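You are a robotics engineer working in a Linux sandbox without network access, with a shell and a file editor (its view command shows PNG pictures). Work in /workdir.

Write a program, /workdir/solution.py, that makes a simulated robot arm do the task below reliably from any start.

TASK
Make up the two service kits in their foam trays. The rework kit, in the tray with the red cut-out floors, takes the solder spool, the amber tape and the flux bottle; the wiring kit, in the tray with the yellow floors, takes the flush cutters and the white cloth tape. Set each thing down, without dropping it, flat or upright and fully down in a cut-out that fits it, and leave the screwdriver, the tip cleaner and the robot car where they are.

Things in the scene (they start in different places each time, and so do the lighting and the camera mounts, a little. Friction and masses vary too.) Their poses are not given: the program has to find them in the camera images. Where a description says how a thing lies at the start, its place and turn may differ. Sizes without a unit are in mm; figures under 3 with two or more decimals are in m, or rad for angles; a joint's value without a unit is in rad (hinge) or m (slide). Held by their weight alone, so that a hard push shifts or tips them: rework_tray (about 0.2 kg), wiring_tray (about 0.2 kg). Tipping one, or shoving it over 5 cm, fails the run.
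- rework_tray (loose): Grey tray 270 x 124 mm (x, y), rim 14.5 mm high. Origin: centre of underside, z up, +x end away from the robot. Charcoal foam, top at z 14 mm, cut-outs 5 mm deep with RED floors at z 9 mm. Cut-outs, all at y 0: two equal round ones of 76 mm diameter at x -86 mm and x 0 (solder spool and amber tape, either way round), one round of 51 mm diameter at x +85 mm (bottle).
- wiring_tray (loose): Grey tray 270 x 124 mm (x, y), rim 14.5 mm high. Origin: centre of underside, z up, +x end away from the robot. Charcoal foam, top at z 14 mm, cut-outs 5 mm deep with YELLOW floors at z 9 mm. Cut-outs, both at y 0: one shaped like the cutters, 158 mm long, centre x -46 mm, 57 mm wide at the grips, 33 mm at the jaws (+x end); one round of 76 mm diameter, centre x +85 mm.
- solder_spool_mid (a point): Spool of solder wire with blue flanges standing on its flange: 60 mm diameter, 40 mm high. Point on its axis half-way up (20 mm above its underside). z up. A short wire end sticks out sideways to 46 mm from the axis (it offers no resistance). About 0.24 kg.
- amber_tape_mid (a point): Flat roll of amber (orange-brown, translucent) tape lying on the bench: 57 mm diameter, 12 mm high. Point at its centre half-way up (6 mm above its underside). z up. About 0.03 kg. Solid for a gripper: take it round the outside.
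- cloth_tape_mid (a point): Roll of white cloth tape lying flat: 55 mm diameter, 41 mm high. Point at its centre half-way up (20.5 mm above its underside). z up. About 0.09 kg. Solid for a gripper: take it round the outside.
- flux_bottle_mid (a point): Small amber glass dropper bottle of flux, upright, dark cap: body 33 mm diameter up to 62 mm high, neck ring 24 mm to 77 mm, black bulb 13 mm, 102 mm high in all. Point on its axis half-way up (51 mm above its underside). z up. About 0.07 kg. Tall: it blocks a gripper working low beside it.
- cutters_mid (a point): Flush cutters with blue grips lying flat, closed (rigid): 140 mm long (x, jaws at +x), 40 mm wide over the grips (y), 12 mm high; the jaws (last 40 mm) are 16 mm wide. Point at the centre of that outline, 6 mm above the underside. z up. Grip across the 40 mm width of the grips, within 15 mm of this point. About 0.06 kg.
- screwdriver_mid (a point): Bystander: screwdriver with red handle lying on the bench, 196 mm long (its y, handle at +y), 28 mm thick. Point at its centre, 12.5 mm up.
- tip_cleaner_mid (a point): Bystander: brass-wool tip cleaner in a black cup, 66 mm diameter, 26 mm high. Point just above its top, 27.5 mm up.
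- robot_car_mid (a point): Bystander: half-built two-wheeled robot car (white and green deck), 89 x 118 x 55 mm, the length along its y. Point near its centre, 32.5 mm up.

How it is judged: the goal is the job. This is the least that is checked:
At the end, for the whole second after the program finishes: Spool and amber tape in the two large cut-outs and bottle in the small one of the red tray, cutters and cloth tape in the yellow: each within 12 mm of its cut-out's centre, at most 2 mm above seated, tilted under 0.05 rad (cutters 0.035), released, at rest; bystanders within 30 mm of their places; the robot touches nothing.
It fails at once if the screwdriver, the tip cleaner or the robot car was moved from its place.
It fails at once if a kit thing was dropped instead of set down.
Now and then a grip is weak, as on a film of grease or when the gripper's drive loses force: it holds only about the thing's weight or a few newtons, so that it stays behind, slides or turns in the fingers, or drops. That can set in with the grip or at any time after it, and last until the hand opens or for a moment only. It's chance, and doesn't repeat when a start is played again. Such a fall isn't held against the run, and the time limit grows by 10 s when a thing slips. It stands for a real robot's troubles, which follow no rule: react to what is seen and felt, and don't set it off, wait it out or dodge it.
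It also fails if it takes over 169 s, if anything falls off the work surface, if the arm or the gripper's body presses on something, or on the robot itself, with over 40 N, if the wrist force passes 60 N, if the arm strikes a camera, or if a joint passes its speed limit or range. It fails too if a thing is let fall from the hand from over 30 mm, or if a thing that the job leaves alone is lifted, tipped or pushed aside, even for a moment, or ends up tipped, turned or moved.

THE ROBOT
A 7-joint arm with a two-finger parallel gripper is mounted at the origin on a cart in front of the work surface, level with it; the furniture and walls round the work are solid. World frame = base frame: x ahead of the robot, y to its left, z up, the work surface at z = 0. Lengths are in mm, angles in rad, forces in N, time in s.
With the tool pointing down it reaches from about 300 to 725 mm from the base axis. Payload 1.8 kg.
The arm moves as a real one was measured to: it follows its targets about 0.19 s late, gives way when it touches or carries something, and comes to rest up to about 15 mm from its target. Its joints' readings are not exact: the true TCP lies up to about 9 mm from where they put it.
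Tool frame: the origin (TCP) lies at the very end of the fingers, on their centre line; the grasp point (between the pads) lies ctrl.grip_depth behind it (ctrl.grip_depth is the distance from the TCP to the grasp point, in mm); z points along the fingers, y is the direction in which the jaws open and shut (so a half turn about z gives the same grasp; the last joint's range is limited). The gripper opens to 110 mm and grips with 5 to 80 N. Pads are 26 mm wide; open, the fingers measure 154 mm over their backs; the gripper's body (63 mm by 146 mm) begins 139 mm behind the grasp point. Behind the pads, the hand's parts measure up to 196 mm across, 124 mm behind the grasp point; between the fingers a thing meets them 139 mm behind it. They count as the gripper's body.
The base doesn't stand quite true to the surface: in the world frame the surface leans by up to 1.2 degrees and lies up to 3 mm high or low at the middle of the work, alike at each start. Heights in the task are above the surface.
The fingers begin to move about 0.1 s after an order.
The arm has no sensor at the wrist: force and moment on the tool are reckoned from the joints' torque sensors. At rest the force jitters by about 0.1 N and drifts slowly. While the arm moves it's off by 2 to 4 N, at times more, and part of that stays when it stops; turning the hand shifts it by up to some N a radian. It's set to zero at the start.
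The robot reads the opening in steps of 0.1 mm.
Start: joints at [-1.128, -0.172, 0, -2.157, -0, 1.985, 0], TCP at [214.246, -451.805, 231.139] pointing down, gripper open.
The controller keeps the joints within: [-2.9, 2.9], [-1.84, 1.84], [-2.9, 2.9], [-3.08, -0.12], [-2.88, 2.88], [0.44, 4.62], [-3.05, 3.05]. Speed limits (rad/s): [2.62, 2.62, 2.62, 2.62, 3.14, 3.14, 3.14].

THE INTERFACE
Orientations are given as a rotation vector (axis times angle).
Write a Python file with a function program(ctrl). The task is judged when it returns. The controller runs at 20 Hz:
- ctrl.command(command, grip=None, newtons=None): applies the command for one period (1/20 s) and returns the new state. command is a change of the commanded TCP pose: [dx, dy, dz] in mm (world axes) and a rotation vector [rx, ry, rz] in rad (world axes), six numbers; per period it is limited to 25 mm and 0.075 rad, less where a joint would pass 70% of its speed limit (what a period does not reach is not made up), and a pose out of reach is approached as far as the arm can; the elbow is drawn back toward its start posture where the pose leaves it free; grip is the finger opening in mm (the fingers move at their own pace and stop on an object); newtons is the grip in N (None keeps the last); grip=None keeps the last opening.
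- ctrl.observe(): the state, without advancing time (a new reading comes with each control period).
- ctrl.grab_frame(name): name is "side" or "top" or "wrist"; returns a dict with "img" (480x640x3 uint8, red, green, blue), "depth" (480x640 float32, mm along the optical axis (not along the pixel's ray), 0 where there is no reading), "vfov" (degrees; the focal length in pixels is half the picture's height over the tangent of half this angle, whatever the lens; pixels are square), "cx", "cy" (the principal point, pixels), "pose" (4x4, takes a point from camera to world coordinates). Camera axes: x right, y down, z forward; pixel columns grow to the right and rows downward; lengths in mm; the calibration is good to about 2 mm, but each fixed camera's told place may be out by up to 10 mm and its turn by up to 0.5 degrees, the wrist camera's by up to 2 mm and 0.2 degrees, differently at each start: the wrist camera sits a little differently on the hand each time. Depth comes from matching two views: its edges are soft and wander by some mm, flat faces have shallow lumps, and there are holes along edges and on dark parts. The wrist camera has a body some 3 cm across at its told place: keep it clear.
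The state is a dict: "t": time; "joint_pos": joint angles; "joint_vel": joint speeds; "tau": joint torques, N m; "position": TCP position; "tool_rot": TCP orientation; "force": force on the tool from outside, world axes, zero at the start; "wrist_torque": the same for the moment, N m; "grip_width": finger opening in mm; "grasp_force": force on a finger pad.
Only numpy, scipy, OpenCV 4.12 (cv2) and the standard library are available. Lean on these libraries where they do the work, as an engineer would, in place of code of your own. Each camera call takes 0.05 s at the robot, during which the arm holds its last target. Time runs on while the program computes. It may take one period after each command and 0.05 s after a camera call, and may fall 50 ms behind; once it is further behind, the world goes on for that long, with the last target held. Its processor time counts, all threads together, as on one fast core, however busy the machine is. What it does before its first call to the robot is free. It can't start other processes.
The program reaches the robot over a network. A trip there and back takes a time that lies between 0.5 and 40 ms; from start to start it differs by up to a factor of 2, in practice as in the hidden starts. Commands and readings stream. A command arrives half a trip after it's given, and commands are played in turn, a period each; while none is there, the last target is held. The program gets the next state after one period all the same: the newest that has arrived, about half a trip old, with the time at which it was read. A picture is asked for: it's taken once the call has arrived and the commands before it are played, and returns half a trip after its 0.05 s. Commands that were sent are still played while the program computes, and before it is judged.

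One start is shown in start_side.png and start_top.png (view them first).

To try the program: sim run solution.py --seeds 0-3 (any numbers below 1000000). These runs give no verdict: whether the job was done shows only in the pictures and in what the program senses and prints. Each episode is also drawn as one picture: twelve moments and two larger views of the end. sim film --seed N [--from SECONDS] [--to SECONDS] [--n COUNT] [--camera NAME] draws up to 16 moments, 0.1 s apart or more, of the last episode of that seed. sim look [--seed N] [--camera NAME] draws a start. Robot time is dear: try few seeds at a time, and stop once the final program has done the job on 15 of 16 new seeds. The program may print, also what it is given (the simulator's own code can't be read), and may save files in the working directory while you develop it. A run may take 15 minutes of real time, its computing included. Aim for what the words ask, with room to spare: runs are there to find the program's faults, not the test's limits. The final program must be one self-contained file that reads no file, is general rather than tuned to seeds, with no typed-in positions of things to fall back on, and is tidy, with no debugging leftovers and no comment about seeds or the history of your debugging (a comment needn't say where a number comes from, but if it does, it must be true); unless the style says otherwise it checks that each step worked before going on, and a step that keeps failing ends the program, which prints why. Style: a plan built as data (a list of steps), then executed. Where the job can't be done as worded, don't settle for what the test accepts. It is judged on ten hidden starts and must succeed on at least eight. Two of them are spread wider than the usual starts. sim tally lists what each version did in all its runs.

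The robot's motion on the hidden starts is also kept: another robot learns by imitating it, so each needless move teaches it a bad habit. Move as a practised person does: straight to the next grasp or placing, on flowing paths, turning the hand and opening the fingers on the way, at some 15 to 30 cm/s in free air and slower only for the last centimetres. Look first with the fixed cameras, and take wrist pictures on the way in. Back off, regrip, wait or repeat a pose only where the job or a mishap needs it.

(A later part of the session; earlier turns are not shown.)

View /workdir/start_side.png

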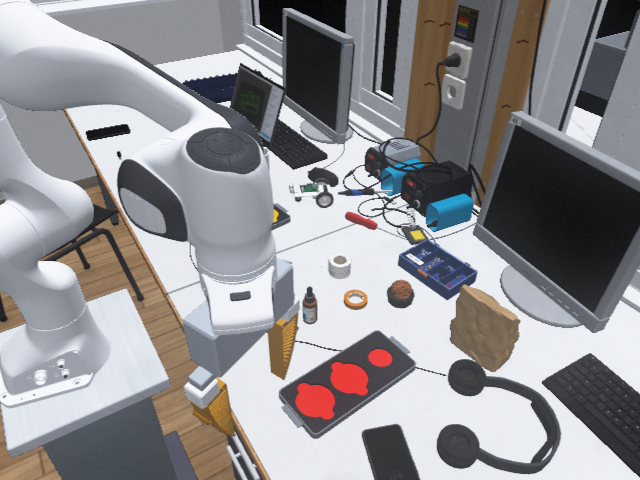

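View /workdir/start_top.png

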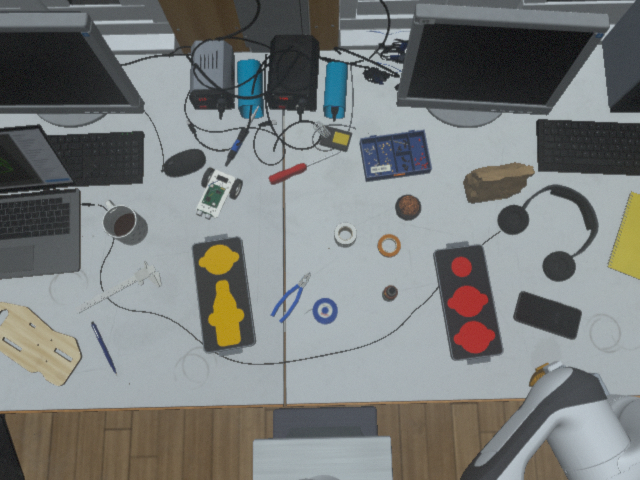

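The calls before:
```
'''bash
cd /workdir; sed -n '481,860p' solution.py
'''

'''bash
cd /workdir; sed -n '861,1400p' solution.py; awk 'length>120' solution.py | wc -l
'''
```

```text

    def sample(self, points):
        """What is seen in the direction of each point, where that is not the hand."""
        u, v = (self.project(points) / self.stride).round().astype(int).T
        inside = (u >= 0) & (u < self.own.shape[1]) & (v >= 0) & (v < self.own.shape[0])
        u, v = u[inside], v[inside]
        return self.points[v, u][self.valid[v, u] & ~self.own[v, u]].astype(float)

    def fit_thing(self, thing, guess, points, reach=12.0):
        """The pose near `guess` that puts the thing's surface on the points, and how well, to 1."""
        p = apply(inv(guess), points)
        p = p[thing.distance(p) < reach]
        p = p[::len(p) // 350 + 1]
        if len(p) < 30:
            return guess, 0.0
        middle = np.array([0, 0, thing.height / 2])

        def motion(x):
            T = np.eye(4)
            T[:3, :3] = cv2.Rodrigues(np.r_[x[3:], 0.0][:3] / 40)[0]
            T[:3, 3] = x[:3] + middle - T[:3, :3] @ middle
            return T

        def residual(x):
            return thing.distance(apply(motion(x), p))

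        def jacobian(x):
            here = residual(x)
            return np.transpose([(residual(x + step) - here) / 0.2 for step in 0.2 * np.eye(len(x))])

        x = np.zeros(5 if thing.round else 6)
        for scale in (reach / 3, 1.0):
            x = least_squares(residual, x, jacobian, loss="cauchy", f_scale=scale,
                              xtol=3e-3, ftol=2e-3, max_nfev=10).x
        found = guess @ inv(motion(x))
        if thing.round:                          # the rim of a flat top is a sharper cue than the sides
            p = apply(inv(found), points)
            face = p[(abs(p[:, 2] - thing.height) < 2) & (norm(p[:, :2], axis=1) < thing.radius + 5), :2]
            if len(face) > 100:
                centre, radius = cv2.minEnclosingCircle(face.astype(np.float32))
                if abs(radius - thing.radius) < 2:
                    found = found @ pose(*centre)
        return found, self.support(thing, found)

    def support(self, thing, at):
        """The share of the thing's unhidden outline, at this pose, where its surface is indeed seen."""
        inner = apply(at, thing.skin[thing.distance(thing.skin) < -1])
        seen = self.sample(inner)
        if len(seen) < 0.35 * len(inner):
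            return 0.0
        return np.mean(abs(thing.distance(apply(inv(at), seen))) < 2.5)


# ---------------------------------------------------------------- motion

PERIOD, PICTURE_PAUSE = 0.05, 0.072
LAG = 0.19                               # from a target to the reading that shows it
SPEED, RISE_SPEED, SINK_SPEED = 260.0, 180.0, 140.0
TURN_SPEED, WRIST_SPEED, LEAN_SPEED = 1.1, 1.5, 0.5
NUDGE = 9.0                              # a move this short is made without lifting
YAW_RANGE = 2.92                         # of the hand, either side of pointing away from the base
LINKS = [(0, 333, 0), (0, 0, -1), (0, 316, 1), (82.5, 0, 1), (-82.5, 384, -1), (0, 0, 1), (88, 0, 1)]
TOOL_LENGTH = 348.3                      # links are (offset, length, quarter turns of twist)
JOINT_RANGE = np.array([(-2.9, 2.9), (-1.84, 1.84), (-2.9, 2.9), (-3.08, -0.12), (-2.88, 2.88),
                        (0.44, 4.62), (-3.05, 3.05)])
JOINT_SPEED = np.array([2.62, 2.62, 2.62, 2.62, 3.14, 3.14, 3.14])


def kinematics(joints):
    """The hand's pose and its Jacobian."""
    T, frames = np.eye(4), []
    for (offset, length, twist), angle in zip(LINKS, joints):
        c, s, ct = np.cos(angle), np.sin(angle), 1 - abs(twist)
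        T = T @ [[c, -s, 0, offset], [s * ct, c * ct, -twist, -length * twist],
                 [s * twist, c * twist, ct, length * ct], [0, 0, 0, 1]]
        frames.append(T)
    axes, origins = np.array(frames)[:, :3, 2], np.array(frames)[:, :3, 3]
    hand = T @ pose(z=TOOL_LENGTH)
    return hand, np.c_[np.cross(axes, hand[:3, 3] - origins), axes].T


def within_reach(joints, hands):
    """Whether the arm can go through these hand vectors in turn and keep off its joint limits."""
    scale = np.array([1, 1, 1, 300, 300, 300])
    for a, b in zip(hands, hands[1:]):
        for vector in [*np.linspace(a, b, 16), b, b]:
            (T, J), goal = kinematics(joints), hand_pose(vector)
            error = scale * np.r_[(goal - T)[:3, 3], cv2.Rodrigues(goal[:3, :3] @ T[:3, :3].T)[0].ravel()]
            J, pull = scale[:, None] * J, -0.1 * joints * np.eye(7)[2]
            joints = joints + pull + J.T @ np.linalg.solve(J @ J.T + 100 * np.eye(6), error - J @ pull)
            if (joints < JOINT_RANGE[:, 0] + 0.12).any() or (joints > JOINT_RANGE[:, 1] - 0.12).any():
                return False
        if norm(error) > 2 or joints[3] > -0.7:
            return False
    return True


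class Arm:
    """Streams hand poses to the robot.

    The arm hangs on springs at its joints and its flange, so drag, inertia and friction hold it
    off its target.  Their effect is predicted and commanded ahead; what is left is learnt.
    """
    JOINT_SPRINGS = np.diag([40.0, 30, 50, 25, 35, 25, 10])       # SI units from here on
    JOINT_DRAG = np.diag([6.7, 5.9, 3.4, 5.1, 2.8, 2.0, 1.2])
    FLANGE_SPRINGS, FLANGE_DRAG = np.repeat([370.0, 17.5], 3), np.repeat([28.0, 2.0], 3)
    FRICTION = np.array([1.0, 1.1, 0.45, 0.65, 0.75, 0.8, 0.3])
    MASS, FLANGE, ELBOW_RETURN = 6.0, 0.24, 0.64
    DELAY, EASING = 0.11, 0.06

    def __init__(self, ctrl):
        self.ctrl = ctrl
        self.hand = np.zeros(6)
        self.read(ctrl.observe())
        self.target, self.sent = self.hand.copy(), self.hand.copy()
        self.eased = np.array([self.hand, self.hand])
        self.velocity, self.bias, self.error = np.zeros((3, 6))
        self.sliding, self.load = np.zeros(7), 0.0       # the way each joint rubs; the mass in the hand
        self.history = deque([np.r_[self.time, self.hand, self.bias]], maxlen=12)

    def read(self, state):
        self.time, self.width, self.joints = state["t"], state["grip_width"], np.array(state["joint_pos"])
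        self.squeeze, self.force = state["grasp_force"], np.array(state["force"])
        T = pose(*state["position"])
        T[:3, :3] = Rotation.from_rotvec(np.array(state["tool_rot"])).as_matrix()
        self.hand = hand_vector(T, self.hand[3])

    def jacobians(self):
        """Joint rates to rates of the hand vector, and to the flange's twist."""
        T, J = kinematics(self.joints)
        axes = np.c_[(0, 0, 1), pose(yaw=self.hand[3])[:3, 1], T[:3, 0]]
        return (np.r_[J[:3], np.linalg.solve(axes, J[3:])],
                np.r_[J[:3] / 1000 - self.FLANGE * np.cross(J[3:].T, T[:3, 2]).T, J[3:]])

    def lead(self, J, flange, velocity, dt):
        """How far ahead of the hand its command must be, for it to move at this velocity."""
        inverse = np.linalg.pinv(J)
        rates = inverse @ velocity - self.ELBOW_RETURN * (np.eye(7) - inverse @ J)[:, 2] * self.joints[2]
        rubbing = rates - 2 * inverse @ (self.error * (1, 1, 0, 1, 1, 1))      # also breaks a stuck joint free
        self.sliding += (np.sign(rubbing) - self.sliding) * (1 - np.exp(-abs(rubbing) * dt / 0.002))
        acceleration = np.clip((velocity - self.velocity)[:3] / dt / 1000, -1.2, 1.2)
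        torque = (self.FRICTION * self.sliding + (self.JOINT_DRAG + flange.T * self.FLANGE_DRAG @ flange) @ rates
                  + flange[:3].T @ (self.MASS * acceleration + (0, 0, 9.81 * self.load)))
        self.velocity = velocity
        return J @ np.linalg.solve(self.JOINT_SPRINGS + flange.T * self.FLANGE_SPRINGS @ flange, torque)

    def step(self, target, adapt=1.0, dt=PERIOD, **gripper):
        """One control period, standing for `dt` of the motion.  `adapt` weights the learning per axis."""
        self.target, before, share = target.copy(), self.eased[1].copy(), 1 - np.exp(-dt / self.EASING)
        self.eased[0] += share * (target - self.eased[0])
        self.eased[1] += share * (self.eased[0] - self.eased[1])
        velocity = (self.eased[1] - before) / dt
        J, flange = self.jacobians()
        change = self.eased[1] + self.lead(J, flange, velocity, dt) - self.bias - self.sent
        change[3] = np.clip(change[3], -0.068, 0.068)                 # within the robot's limits, so that none is lost
        change /= max(1.0, norm(change[:3]) / 24.5, norm(change[3:]) / 0.074,
                      (abs(np.linalg.pinv(J) @ change) / (0.65 * JOINT_SPEED * PERIOD)).max())
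        turn = Rotation.from_matrix((hand_pose(self.sent + change) @ inv(hand_pose(self.sent)))[:3, :3])
        self.sent += change
        self.read(self.ctrl.command(np.r_[change[:3], turn.as_rotvec()], **gripper))
        self.history.append(np.r_[self.history[-1][0] + dt, self.eased[1], self.bias])
        past = np.array(self.history).T
        self.error = self.hand - [np.interp(past[0, -1] - self.DELAY, past[0], row) for row in past[1:7]]
        in_effect = [np.interp(past[0, -1] - 2 * self.DELAY, past[0], row) for row in past[7:]]
        calm = 1 / (1 + (norm(velocity[:3]) / 35) ** 2)             # at speed, errors are mostly of timing
        self.bias += 0.2 * calm * np.asarray(adapt) * (self.error + in_effect - self.bias)

    def hold(self, seconds, until=lambda: False, adapt=0.0, **gripper):
        for _ in range(round(seconds / PERIOD)):
            self.step(self.target, adapt, **gripper)
            if until():
                return True
        return False

    def halt(self):
        """Stop as short as the commands under way allow."""
        self.target = self.eased[1].copy()
        self.eased[0] = self.target

    def picture(self, camera):
        frame = self.ctrl.grab_frame(camera)
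        self.read(self.ctrl.observe())
        return frame


class Stroke:
    """One smooth displacement: speed rises, may stay level, and falls.  Strokes add up to a move."""

    def __init__(self, change, cruise_time, ramp):
        self.change, self.start = np.asarray(change, float), 0.0
        self.ramp = min(ramp, np.sqrt(abs(cruise_time) * ramp) + 0.05)
        self.duration = max(cruise_time, self.ramp) + self.ramp

    @property
    def end(self):
        return self.start + self.duration

    def share(self, t):
        def ramp_area(x):
            c = np.clip(x, 0, 1)
            return c / 2 - np.sin(np.pi * c) / (2 * np.pi) + np.maximum(x - 1, 0)

        x, level = (t - self.start) / self.ramp, self.duration / self.ramp - 1
        return (ramp_area(x) - ramp_area(x - level)) / level

    def time_of(self, share):
        t = np.linspace(self.start, self.end, 60)
        return np.interp(share, self.share(t), t)


def upward(height):
    return np.array([0, 0, height, 0, 0, 0.0])


class Move:
    """Up, across and down to a goal, overlapped into one arc as far as the obstacles allow.

    It rises by at least `lift`, comes into line at least `hover` over the goal, and goes the
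    last `creep` slowly.
    """

    def __init__(self, start, goal, safe_height, creep=0.0, lift=0.0, hover=0.0):
        self.start, self.goal = start, goal
        change = (goal - start) * (1, 1, 0, 1, 1, 1)
        length, turn = norm(change[:2]), norm(change[3:])
        swing = np.arctan2(goal[1], goal[0]) - np.arctan2(start[1], start[0])
        self.across = across = Stroke(change, max(length / SPEED, turn / TURN_SPEED, norm(change[4:]) / LEAN_SPEED,
                                                  abs(change[3] - swing) / WRIST_SPEED), 0.5)
        shares = np.linspace(0, 1, 41) ** 2 * (3 - 2 * np.linspace(0, 1, 41))
        sweep = length + 40 * turn
        shares = shares[(np.minimum(shares, 1 - shares) * sweep > 2.5) & (sweep > NUDGE)]
        need = np.array([safe_height(start + s * change) for s in shares])
        if len(shares):
            shares, need = np.r_[shares, 0.9999], np.r_[need, goal[2] + hover]
        top = max(start[2] + lift, goal[2] + creep, need.max(initial=-np.inf) + 6)
        rise, sink = top - start[2], top - goal[2] - creep
        up = Stroke(upward(rise), rise / RISE_SPEED, 0.35)
        down = Stroke(upward(-sink), sink / SINK_SPEED, 0.4)
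        if len(shares):
            passing = across.time_of(shares)
            across.start = max(0.0, (up.time_of((need - start[2]) / max(rise, 1e-6)) - passing).max())
            passing += across.start
            down.start = (passing - down.time_of((top - need) / max(sink, 1e-6))).max()
        down.start = max(down.start, up.end - 0.2 if rise else 0.0, across.end - down.duration)
        last = Stroke(upward(-creep), creep / 25, 0.25)
        last.start = max(0.0, down.end - 0.3)
        self.clear = across.time_of(8 / sweep) + 0.1 if len(shares) else 0.0     # of the thing at the start
        self.strokes = [up, across, down] + ([last] if creep else [])
        self.duration = max(stroke.end for stroke in self.strokes)

    def at(self, t):
        return self.start + sum(stroke.change * stroke.share(t) for stroke in self.strokes)

    def time_below(self, height):
        """When the hand last sinks through this height over the goal."""
        times = np.arange(0, self.duration, PERIOD)
        return max((t for t in times if self.at(t)[2] > self.goal[2] + height), default=0.0)


# ---------------------------------------------------------------- planning

JAW_ROOM = 11.0                          # between each open finger and the thing


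def finger_thickness(above_tip):
    return np.minimum(5 + 0.52 * above_tip, 40)


def hand_clearance(hand, opening, points):
    """The least gap between the points and the open hand: fingers, body, and camera on the +x side."""
    x, y, z = apply(inv(hand_pose(hand)), points[points[:, 2] > hand[2] - 1]).T
    half_x = np.select([(z < -190) & (x > 0), z < -220, z < -120], [100, 60, 35], PAD_HALF)
    half_y = np.where(z < -120, 100, opening / 2 + finger_thickness(np.maximum(-z, 0)))
    return box_distance(abs(x) - half_x, abs(y) - half_y).min(initial=50.0)


def crowding(clearance):
    """The cost of a tight grasp, in mm of travel."""
    return 6.0 * np.maximum(14 - clearance, 0) ** 2


def nearby(points, centre, radius):
    return points[norm(points[:, :2] - centre[:2], axis=1) < radius]


def wound(T):
    """The hand vector for a pose, with its yaw wound as the last joint needs; None if that is out of range."""
    away = np.arctan2(T[1, 3], T[0, 3])
    hand = hand_vector(T, away)
    return hand if abs(hand[3] - away) < YAW_RANGE else None


def leans(held):
    return tilt(held @ DOWN) > 0.3


def grasps(thing):
    """Ways to hold the thing: (its pose in the hand's frame, a cost in mm of travel)."""
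    lean, up = tilt(thing.pose), thing.pose[2, :3]
    level_jaws = np.arctan2(up[1], up[0])
    if thing.round and lean > 0.6:
        # Fallen over: the hand leans one way to take it and the other way to stand it up,
        # best with the camera then on top.
        middle = pose(0, 0, min(0.55 * thing.height, 34), level_jaws)
        ways = [(0, np.pi, 0), (0.2, np.pi, 300), (0.35, np.pi, 800), (0, 0, 2000), (-0.2, 0, 2000)]
        return [(inv(middle @ pose(pitch=lean / 2 + extra) @ pose(0, 0, -10, side) @ DOWN), cost)
                for extra, side, cost in ways]
    if not thing.round:                  # askew only if the wrist cannot turn far enough; the jaws square it
        turns = [(0, 0), (np.pi, 0), (0.25, 3000), (-0.25, 3000)]
    elif lean > 0.12:
        turns = [(level_jaws, 0), (level_jaws + np.pi, 0)]
    else:
        turns = [(turn, 0) for turn in np.radians(np.arange(0, 360, 10))]
    tip = thing.tip_height
    if thing.pose[2, 3] > FLOOR - 2:     # on a tray: stay above the foam
        tip = max(tip, RIM + 1.5 - thing.pose[2, 3])
    return [(inv(pose(thing.grip_x, 0, tip, turn) @ DOWN), cost) for turn, cost in turns]


def seatings(thing, held, slot):
    """Hand vectors that seat a thing held like this: jaws across the tray, unless the hand must lean."""
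    turns = [0.0]
    if thing.round:
        jaws = inv(held)[:2, 1]
        turns = np.arctan2(jaws[0], jaws[1]) + np.arange(0, 2 * np.pi, np.pi / 6 if leans(held) else np.pi)
    seats = (wound(slot.pose @ pose(yaw=turn) @ inv(held)) for turn in turns)
    return [seat for seat in seats if seat is not None]


def travel(a, b):
    """The cost of moving between hand vectors, in mm; turning is cheap while it keeps pace."""
    length, turn = norm(a[..., :2] - b[..., :2], axis=-1), abs(a[..., 3] - b[..., 3])
    return np.maximum(length, turn * SPEED / TURN_SPEED) + 30 * turn


Option = namedtuple("Option", "held hand seat cost")


def grasp_options(thing, slot):
    """Each way to take the thing and seat it, with the cost of the carry."""
    hands = ((held, wound(thing.pose @ inv(held)), cost) for held, cost in grasps(thing))
    return [Option(held, hand, seat, cost + travel(hand, seat))
            for held, hand, cost in hands if hand is not None for seat in seatings(thing, held, slot)]


def passes_over(a, b, point, margin):
    line = b[:2] - a[:2]
    along = np.clip((point[:2] - a[:2]) @ line / (line @ line + 1e-9), 0, 1)
    return norm(a[:2] + along * line - point[:2]) < margin


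@dataclass
class Step:
    action: str
    thing: Thing = None
    slot: Slot = None


TRANSFER = ["pick", "carry", "release"]


def make_plan(things, layouts, fixed, start):
    """Order the things for short travel, roomy grasps and little climbing over the tallest."""
    tallest = max(things, key=lambda thing: thing.height)
    tables = {}
    for layout in layouts:
        for thing, slot in layout.items():
            if (thing, slot.x) in tables:
                continue
            _, hands, seats, carry = map(np.array, zip(*grasp_options(thing, slot)))
            blockers = {other: apply(other.pose, other.skin) for other in things if other is not thing}
            costs = {}
            for blocker, points in {None: fixed, **blockers}.items():
                points = nearby(points, hands[0], 110)
                if len(points):
                    costs[blocker] = crowding(np.array(
                        [hand_clearance(hand, thing.width + 2 * JAW_ROOM, points) for hand in hands]))
            tables[thing, slot.x] = hands, seats, carry + costs.pop(None, 0), costs

    def complete(layout, left, at):
```

```text
        """The cheapest way to deal with the things that are left: (cost, steps)."""
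        key = (tuple(layout[thing].x for thing in things), left, tuple(at))
        if left and key not in known:
            ways = []
            for thing in (thing for thing in things if thing in left):
                hands, seats, cost, crowds = tables[thing, layout[thing].x]
                cost = cost + travel(at, hands) + sum(c for other, c in crowds.items() if other in left)
                best = cost.argmin()
                climbs = 0
                if tallest in left and thing is not tallest:
                    climbs = sum(passes_over(hands[best], end, tallest.pose[:3, 3], 80)
                                 for end in (at, seats[best]))
                rest, steps = complete(layout, left - {thing}, seats[best].round(2))
                ways.append((cost[best] + 120 * climbs + rest,
                             [Step(action, thing, layout[thing]) for action in TRANSFER] + steps))
            known[key] = min(ways, key=lambda way: way[0])
        return known.get(key, (0.0, [Step("withdraw")]))

    known = {}
    return min((complete(layout, frozenset(things), start) for layout in layouts), key=lambda way: way[0])[1]


# ---------------------------------------------------------------- doing the steps

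LIGHT_GRIP, TOUCH_FORCE = 5.0, 7.0       # N
WEAK = 0.7                               # share of the ordered grip below which it counts as weak
PRESS = 2.5                              # how far below seated a thing is aimed, so that it lands
ATTEMPTS = 7                             # per thing


class Regrip(Failed):
    """The thing is still between the fingers, but is not held well enough to go on with."""


def settled(found):
    """A measured pose, made level and put on the bench or the floor if it evidently lies flat there."""
    if tilt(found) > 0.06:
        return found
    height = next((level for level in (0.0, FLOOR) if abs(found[2, 3] - level) < 2.5), found[2, 3])
    return pose(*found[:2, 3], height, heading(found))


def misfit(thing, at, slot):
    """How far the thing at this pose overlaps the foam, and how high its underside is over the floor."""
    underside = apply(inv(slot.tray.pose) @ at, thing.skin[thing.skin[:, 2] < 7] * (1, 1, 0))
    overlap = max(slot.tray.distance(underside).max(), norm((at - slot.pose)[:2, 3]) - 9)
    return overlap, underside[:, 2].max() - FLOOR


def seated(thing, at, slot, room=-1.0):
    """Whether the thing is down on the floor of its cut-out, with this much room to the foam."""
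    overlap, gap = misfit(thing, at, slot)
    return overlap < -room and gap < 2.6


class Job:
    def __init__(self, ctrl):
        self.things, self.trays, self.layouts = make_kits()
        self.arm = Arm(ctrl)
        frame = self.arm.picture("wrist")
        told = inv(hand_pose(self.arm.hand)) @ frame["pose"]
        self.mount = pose(*-finger_offset(frame, told, self.arm.width)) @ told     # the camera in the hand
        self.mount_error = inv(told) @ self.mount
        self.bench = self.clutter = None
        self.holding = self.held = self.held_width = None    # a thing, its pose in the hand, the opening
        self.steps, self.done = deque(), {}

    def survey(self):
        """Map the bench from above and return the plan."""
        view = TopView(self.arm.picture("top"))
        self.bench = view.bench
        for tray in self.trays:
            tray.pose = view.find_tray(tray)
        for thing in self.things:
            thing.pose = view.find_thing(thing)
        self.clutter = view.clutter(self.trays + self.things)
        return make_plan(self.things, self.layouts, self.obstacles(self.things), self.here())

    def run(self, plan):
        """Do the steps in turn.  One that fails is replaced by the steps that make up for it."""
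        self.steps, failures = deque(plan), Counter()
        while self.steps:
            step = self.steps.popleft()
            try:
                getattr(self, step.action)(step)
            except Failed as why:
                self.arm.halt()
                failures[step.thing] += 1
                if failures[step.thing] >= ATTEMPTS:
                    raise Failed(f"{why}, at the last of {ATTEMPTS} attempts") from None
                print(f"{self.arm.time:.1f} s: {why}; trying again.")
                if not self.holding:
                    remedy = ["find"] + TRANSFER
                elif isinstance(why, Regrip) or step.action == "put_down":
                    remedy = ["put_down", "find"] + TRANSFER
                else:
                    remedy = ["check_load", "carry", "release"]
                self.reschedule(step.thing, step.slot, remedy, 0)

    def reschedule(self, thing, slot, actions, position):
        """Replace the steps that are left for a thing."""
        steps = [step for step in self.steps if step.thing is not thing]
        steps[position:position] = [Step(action, thing, slot) for action in actions]
        self.steps = deque(steps)

    # -- knowing where things are

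    def obstacles(self, without=()):
        items = [item for item in self.trays + self.things if item not in without]
        return np.vstack([self.clutter] + [apply(item.pose, item.skin) for item in items])

    def here(self):
        """The hand's present target, in the bench frame."""
        return hand_vector(inv(self.bench) @ hand_pose(self.arm.target), self.arm.target[3])

    def look(self):
        before, frame = self.arm.width, self.arm.picture("wrist")
        view = WristView({**frame, "pose": frame["pose"] @ self.mount_error}, self.bench, self.mount,
                         *sorted((before, self.arm.width)))
        self.bench = view.bench
        return view

    def anchor(self, item, found):
        """Slide the map so that the item lies where it was just seen; that sets its neighbours right too."""
        shift = pose(*(found - item.pose)[:2, 3])
        self.bench = self.bench @ shift
        item.pose = inv(shift) @ found

    def update_trays(self, view):
        """Put the trays, and what is in them, where they are seen."""
        for tray in self.trays:
            if (found := view.find_tray(tray)) is not None:
                for thing in (thing for thing, slot in self.done.items() if slot.tray is tray):
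                    thing.pose = found @ inv(tray.pose) @ thing.pose
                tray.pose = found

    def measure_held(self, view):
        """Update the thing's pose in the hand; return how far it has shifted, or None if it is not made out."""
        thing = self.holding
        guess = view.hand @ self.held
        found, fit = view.measure(thing, guess, self.trays, 8)
        if fit < FAIR_FIT:               # it may have slid along the pads or turned between them
            points = view.loose_points(self.trays, view.hand[:3, 3], thing.radius + 30)
            points = points[abs(apply(inv(view.hand), points)[:, 1]) < thing.width / 2 + 2]
            guesses = [view.hand @ pose(0, 0, slide - 8, 0, turn) @ pose(z=8) @ self.held
                       for slide in np.arange(0, 0.8 * thing.height + 8, 8) for turn in np.arange(-1.5, 1.6, 0.25)]
            if len(points) > 30:
                found, fit = view.best_fit(thing, guesses, points)
        if fit < FAIR_FIT:
            return None
        self.held = inv(view.hand) @ found
        return norm(apply(found, thing.skin) - apply(guess, thing.skin), axis=1).mean()

    # -- moving

    def plan_move(self, goal, opening, **shape):
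        start = self.here()
        points = nearby(self.obstacles([self.holding]), (start + goal) / 2, norm((goal - start)[:2]) / 2 + 250)
        load = apply(self.held, self.holding.skin) if self.holding else np.zeros((1, 3))

        def safe_height(hand):
            hanging = apply(pose(0, 0, 0, 0, *hand[4:]) @ DOWN, load)
            back, front = min(hanging[:, 0].min(), -PAD_HALF), max(hanging[:, 0].max(), PAD_HALF)
            x, y, z = apply(inv(pose(hand[0], hand[1], 0, hand[3])), points).T
            gap = box_distance(np.maximum(back - x, x - front), abs(y) - opening / 2 - 5)
            steepness = np.interp(norm(hand[4:]), (0.1, 0.9), (1.9, 0.3))    # of the hand's flanks
            return np.max(z - steepness * np.maximum(gap - 14, 0), initial=0) + 20 - min(hanging[:, 2].min(), 0)

        return Move(start, goal, safe_height, **shape)

    def follow(self, move, looks=(), entry=None, guard=None, opening=None):
        """Carry out a move; return False if the hand met something on the way down.

        Looks are (time, function): the function takes a picture and may return a better goal,
        which is blended in.  Below `entry` over the goal the hand feels for contact, and it goes
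        there only once it is in line.  The fingers go to `opening` when they are clear to.
        """
        arm, bench, looks = self.arm, self.bench, deque(sorted(looks, key=lambda look: look[0]))

        def for_robot(vector, bench):
            return hand_vector(bench @ hand_pose(vector), vector[3])

        wanted, shift = np.zeros((2, 6))
        gate = np.inf if entry is None else max(move.time_below(entry), move.across.end)
        forces = deque([arm.force[2]], maxlen=10)
        t, pace, patience, owed = 0.0, 1.0, 2.0 if looks else 0.0, 0.0
        while t < move.duration or looks or norm((wanted - shift) * (1, 1, 1, 50, 50, 50)) > 0.7:
            off = wanted - shift - arm.error
            waiting = gate - 0.2 < t < gate + 0.1 and patience > 0 and norm(off * (1, 1, 0, 30, 50, 50)) > 9
            patience -= PERIOD * waiting
            pace = np.clip(pace + (-0.3 if waiting else 0.25), 0, 1)
            looking = bool(looks) and t + PERIOD >= min(looks[0][0], move.duration)
            owed += PICTURE_PAUSE * looking                  # made up in the periods around the picture
            dt = PERIOD + owed * (0.35 if looking else 0.5)
            t, owed = t + pace * dt, owed - (dt - PERIOD)
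            shift += np.clip(0.4 * (wanted - shift), *np.outer((-1, 1), (6, 6, 6, 0.02, 0.02, 0.02)))
            sinking = t > gate
            arm.step(for_robot(move.at(t), bench) + shift, (1, 1, 0.4 if sinking else 1, 1, 1, 1), dt,
                     grip=opening if t > move.clear else None)
            if guard:
                guard()
            if not sinking:
                forces.append(arm.force[2])
            elif arm.force[2] - np.median(forces) > TOUCH_FORCE:
                arm.target[2] = arm.hand[2]
                return False
            if looking and (goal := looks.popleft()[1]()) is not None:
                wanted = for_robot(goal, self.bench) - for_robot(move.goal, bench)
        return True

    def clear_view_times(self, move, thing, opening):
        """The moments late in the move at which the wrist camera sees the thing past the fingers."""
        outline, eye = apply(thing.pose, thing.skin[::5]), self.mount[:3, 3]
        for t in np.arange(max(move.across.end - 0.55, 0.3), move.across.end - 0.25, PERIOD):
            p = apply(inv(hand_pose(move.at(t - LAG + PERIOD))), outline)
            passing = eye + (p - eye) * (eye[0] - PAD_HALF) / np.maximum(eye[0] - p[:, :1], 1)
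            clear = (passing[:, 2] > 5) | (abs(passing[:, 1]) < opening / 2)
            x, y, z = apply(inv(self.mount), p).T
            if np.mean(clear & (abs(x) < 0.9 * z) & (abs(y) < 0.6 * z)) > 0.9:
                yield t

    def check_grip(self):
        """Notice the thing leaving the fingers."""
        arm, thing = self.arm, self.holding
        if arm.width < self.held_width - 6:
            arm.halt()
            arm.hold(0.15)
            self.held_width = arm.width
            if arm.width > 8 and arm.squeeze > 0:
                raise Failed(f"the {thing.name} slid in the fingers")
            self.holding, arm.load = None, 0.0
            raise Failed(f"the {thing.name} slipped out of the fingers")

    def let_go(self):
        arm = self.arm
        arm.load = 0.0
        if not arm.hold(1.0, lambda: arm.width > self.held_width + 6, grip=self.held_width + 21,
                        newtons=self.holding.grip):
            raise Failed("the fingers do not open")
        self.holding = None

    def choose_grasp(self, thing, slot, opening):
        """The cheapest workable way to take the thing."""
        start, fallen = self.here(), tilt(thing.pose) > 0.3
        at_thing = nearby(self.obstacles([thing]), thing.pose[:3, 3], 320 if fallen else 110)
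        at_slot = nearby(self.obstacles([thing, slot.tray]), slot.pose[:3, 3], 320 if fallen else 0)
        if thing.round and tilt(thing.pose) < 0.12:          # let the hand's present yaw be one of the choices
            thing.pose = thing.pose @ pose(yaw=start[3] - heading(thing.pose))

        def cost(option):
            reach = travel(start, option.hand)
            return (reach + 200 * (reach > NUDGE) + option.cost + crowding(hand_clearance(option.hand, opening, at_thing))
                    + (crowding(hand_clearance(option.seat, opening, at_slot)) if fallen else 0))

        ends = [thing.pose]
        if tilt(thing.pose) > 1.2 and thing.height < thing.width:    # a roll on its side may go either end up
            ends.append(thing.pose @ pose(z=thing.height) @ DOWN)
        for end in ends:
            thing.pose = end
            for option in sorted(grasp_options(thing, slot), key=cost):
                if not fallen or within_reach(self.arm.joints, [start, option.hand, option.seat]):
                    return option
        raise Failed(f"the hand cannot take the {thing.name} as it lies")

    def choose_seat(self, slot):
        """A hand vector that seats the thing as it is now held."""
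        thing, start = self.holding, self.here()
        seats = sorted(seatings(thing, self.held, slot), key=lambda seat: travel(start, seat))
        if leans(self.held):
            others = nearby(self.obstacles([thing, slot.tray]), slot.pose[:3, 3], 320)
            seats.sort(key=lambda seat: crowding(hand_clearance(seat, self.arm.width + 20, others)))
            seats = (seat for seat in seats if thing.height > 20 and within_reach(self.arm.joints, [start, seat]))
        for seat in seats:
            return seat
        raise Regrip(f"the {thing.name} cannot be seated as it is held")

    # -- the steps of the plan

    def pick(self, step):
        """Go to the thing, sighting it on the way, and grip it."""
        thing, arm = step.thing, self.arm
        opening = thing.width + 2 * JAW_ROOM
        held, goal, _, _ = self.choose_grasp(thing, step.slot, opening)
        seen = False

        def sight(last=False):
            nonlocal seen
            view = self.look()
            guess = thing.pose if thing.disturbed else view.centre_on(thing, thing.pose, self.trays)
            found, fit = view.measure(thing, guess, self.trays)
            if fit < FAIR_FIT and last and thing.disturbed:
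                seen = False             # it has moved on since
            if fit > (FAIR_FIT if thing.disturbed else GOOD_FIT):
                seen = True
                self.anchor(thing, settled(found))
                return hand_vector(thing.pose @ inv(held), goal[3])
            if last and not seen:
                raise Failed(f"the {thing.name} is not where it was expected")
            return None

        entry = apply(thing.pose, thing.skin)[:, 2].max() - goal[2] + 8
        for hover in (12, 12 if thing.disturbed else 40):    # without an early look, leave height to correct in
            move = self.plan_move(goal, max(opening, arm.width), creep=6, hover=entry + hover)
            looks = [(t, sight) for t in islice(self.clear_view_times(move, thing, opening), 1)]
            if looks:
                break
        looks.append((move.across.end - 0.05, lambda: sight(last=True)))
        if self.follow(move, looks, entry, opening=opening):
            arm.hold(0.4, lambda: norm((arm.hand - arm.target)[:3]) < 3.5, adapt=(1, 1, 0.3, 1, 1, 1))
        elif self.here()[2] > goal[2] + 0.3 * entry:
            raise Failed(f"the fingers met something beside the {thing.name}")
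        arm.hold(0.6, lambda: arm.squeeze > WEAK * thing.grip, grip=0, newtons=thing.grip)
        thing.disturbed = True
        if not -12 < arm.width - thing.width < 4:
            raise Failed(f"the fingers closed to {arm.width:.0f} mm on the {thing.name}")
        if arm.squeeze < WEAK * thing.grip:
            raise Failed(f"the grip on the {thing.name} is weak")
        held = inv(hand_pose(arm.hand)) @ self.bench @ thing.pose
        if not thing.round:              # the jaws square it as well as centre it
            held = pose(yaw=-np.arctan(held[1, 0] / held[0, 0])) @ held
        self.holding, self.held, self.held_width = thing, pose(y=-held[1, 3]) @ held, arm.width
        arm.load = thing.mass

    def carry(self, step):
        """Take the thing to its cut-out and lower it in, sighting both on the way."""
        thing, slot, arm = step.thing, step.slot, self.arm
        goal = self.choose_seat(slot)

        def far_to_go():
            return norm((self.here() - goal)[:2]) > 60

        def feel():
            self.check_grip()
            if arm.squeeze < WEAK * thing.grip and far_to_go():
                raise Regrip(f"the grip on the {thing.name} is weak")

        def sight():
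            view = self.look()
            shift = self.measure_held(view) or 0.0
            if shift > 8 and far_to_go():
                raise Regrip(f"the {thing.name} slid in the fingers")
            seats = sorted(seatings(thing, self.held, slot), key=lambda seat: abs(seat[3] - goal[3]))
            if not seats or norm((seats[0] - goal)[3:]) > 0.3:
                raise Failed(f"the {thing.name} turned in the fingers")
            found = view.find_tray(slot.tray) if norm((self.here() - goal)[:2]) < 130 else None
            seat = inv(slot.pose) @ hand_pose(seats[0] - upward(PRESS))
            if found is not None:
                self.anchor(slot.tray, found)
            return hand_vector(slot.pose @ seat, goal[3])

        in_line = misfit(thing, hand_pose(self.here()) @ self.held, slot)[0] < -2
        lift = 0 if in_line else np.clip(goal[2] + 16 - self.here()[2], 0, 16)
        move = self.plan_move(goal - upward(PRESS), arm.width, creep=0 if in_line else 12, lift=lift, hover=22)
        times = [max(move.across.end - 0.05, 0.3)]
        for t in (move.across.end - 0.55, 0.55):
            times += [t] if 0.5 < t < times[-1] - 0.35 else []
        self.follow(move, [(t, sight) for t in times], 16, feel)

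    def release(self, step):
        """Let go if the thing is seen to be down in its cut-out, and see that it stays so."""
        thing, slot, arm = step.thing, step.slot, self.arm
        arm.hold(0.1, self.check_grip, adapt=(1, 1, 0, 1, 1, 1))
        view = self.look()
        if self.measure_held(view) is None:
            raise Regrip(f"the {thing.name} cannot be made out in the fingers")
        at = view.hand @ self.held
        if not seated(thing, at, slot):
            raise Failed(f"the {thing.name} did not go down into its cut-out")
        self.let_go()
        thing.pose = settled(at)
        found, fit = self.look().measure(thing, at, self.trays, 8)
        if fit < FAIR_FIT or not seated(thing, found, slot):
            raise Failed(f"the {thing.name} is not seated")
        self.done[thing] = slot
        print(f"{arm.time:.1f} s: {thing.name} seated, {norm((found - slot.pose)[:2, 3]):.1f} mm off centre.")

    def withdraw(self, _):
        """Lift the hand clear of the last thing."""
        goal = self.here()
        goal[2] = nearby(self.obstacles(), goal, 60)[:, 2].max(initial=goal[2]) + 30
        self.follow(self.plan_move(goal, self.arm.width))
        self.arm.hold(LAG)

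    # -- the steps that make up for a mishap

    def check_load(self, step):
        """See afresh how the thing is held and where its cut-out is."""
        thing, slot, arm = step.thing, step.slot, self.arm
        arm.hold(0.1, self.check_grip)
        view = self.look()
        if self.measure_held(view) is None:
            raise Regrip(f"the {thing.name} cannot be made out in the fingers")
        if seated(thing, view.hand @ self.held, slot):
            self.reschedule(thing, slot, ["release"], 0)
        elif norm((view.hand - slot.pose)[:2, 3]) > 60:
            self.reschedule(thing, slot, ["put_down", "find"] + TRANSFER, 0)

    def put_down(self, step):
        """Set a badly held thing on the nearest free place on the bench, to take it afresh."""
        thing, arm = step.thing, self.arm
        arm.hold(0.1, self.check_grip)
        view = self.look()
        self.measure_held(view)
        self.check_grip()
        goal = hand_vector(view.hand, self.here()[3])
        skin = apply(view.hand @ self.held, thing.skin)
        if skin[:, 2].min() > 2:
            others = cKDTree(self.obstacles([thing])[:, :2])
            offsets = sorted(grid(200, 200, 8)[..., :2].reshape(-1, 2), key=norm)
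            goal[:2] += next((offset for offset in offsets if abs(norm(goal[:2] + offset) - np.mean(REACH)) < 190
                              and others.query(skin[::4, :2] + offset)[0].min() > 8 + 0.4 * min(norm(offset), 40)), 0)
            goal[2] = max(goal[2] - skin[:, 2].min() - PRESS, 3)
            self.follow(self.plan_move(goal, arm.width, creep=4 * (skin[:, 2].min() > 6)), entry=np.inf, guard=self.check_grip)
            arm.hold(0.15, self.check_grip)
            self.measure_held(self.look())
        self.lay_flat()
        thing.pose = hand_pose(self.here()) @ self.held
        self.let_go()

    def lay_flat(self):
        """Tip a thing that has landed on one edge down flat, letting it turn in a light grip."""
        thing, start = self.holding, self.here()
        at = hand_pose(start) @ self.held
        if not 0.15 < tilt(at) < (1.7 if thing.height < 20 else 0.7):
            return
        skin = apply(at, thing.skin)
        edge = skin[skin[:, 2] < skin[:, 2].min() + 2].mean(0)
        axis = np.cross(at[:3, 2], (0, 0, 1))
        pads = apply(hand_pose(start), np.array([0, 0, -5.0]))
        goal = start.copy()
        goal[:3] += edge + Rotation.from_rotvec(axis / norm(axis) * tilt(at)).apply(pads - edge) - pads
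        goal[2] = max(goal[2], 3)
        self.arm.hold(0.1, grip=0, newtons=LIGHT_GRIP)
        self.follow(Move(start, goal, lambda hand: goal[2] - 10), entry=np.inf)
        self.arm.hold(LAG)

    def find(self, step):
        """Look for a thing that is not where it should be: from here, then from higher up."""
        thing, arm = step.thing, self.arm
        opening = max(arm.width, thing.width + 2 * JAW_ROOM)
        arm.hold(0.6, lambda: arm.width > opening - 8, grip=opening, newtons=thing.grip)
        start, others = self.here(), [other for other in self.things if other is not thing]
        middle = np.mean([tray.pose[:2, 3] for tray in self.trays], 0)
        for viewpoint in (None, np.r_[start[:2], max(start[2], 150), start[3], 0, 0], np.r_[middle - (60, 0), 280, 0, 0, 0]):
            if viewpoint is not None:
                self.follow(self.plan_move(viewpoint, arm.width))
            arm.hold(0.15)
            view = self.look()
            self.update_trays(view)
            if (found := view.search(thing, self.trays, others, self.clutter)) is not None:
                break
        else:                            # the map may have taken it for clutter
            if (found := view.search(thing, self.trays, others, self.clutter[:0])) is None:
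                raise Failed(f"the {thing.name} is nowhere to be seen")
            self.clutter = self.clutter[thing.distance(apply(inv(found), self.clutter)) > 15]
        for _ in range(8 if tilt(found) > 0.06 else 0):      # it may still be rolling or rocking
            arm.hold(0.25)
            view, before = self.look(), found
            again = view.search(thing, self.trays, others, self.clutter)
            found = before if again is None else again
            if norm((found - before)[:3, 2:] * (40, 1)) < 2.5:
                break
        thing.pose, thing.disturbed = settled(found), True
        if seated(thing, found, step.slot, room=2):
            self.reschedule(thing, step.slot, [], 0)
            self.done[thing] = step.slot
        for other, slot in list(self.done.items()):          # the fall may have knocked another out of place
            if other is not thing and norm((other.pose - found)[:2, 3]) < 200 and not view.hides(other):
                at, fit = view.measure(other, other.pose, self.trays)
                if fit < 0.5 or (fit > GOOD_FIT and not seated(other, at, slot)):
                    self.reschedule(other, self.done.pop(other), ["find"] + TRANSFER, -1)


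def program(ctrl):
    job = Job(ctrl)
    try:
        job.run(job.survey())
        print("Both kits are made up.")
    except Failed as why:
        print(f"Stopped: {why}.")
3
```

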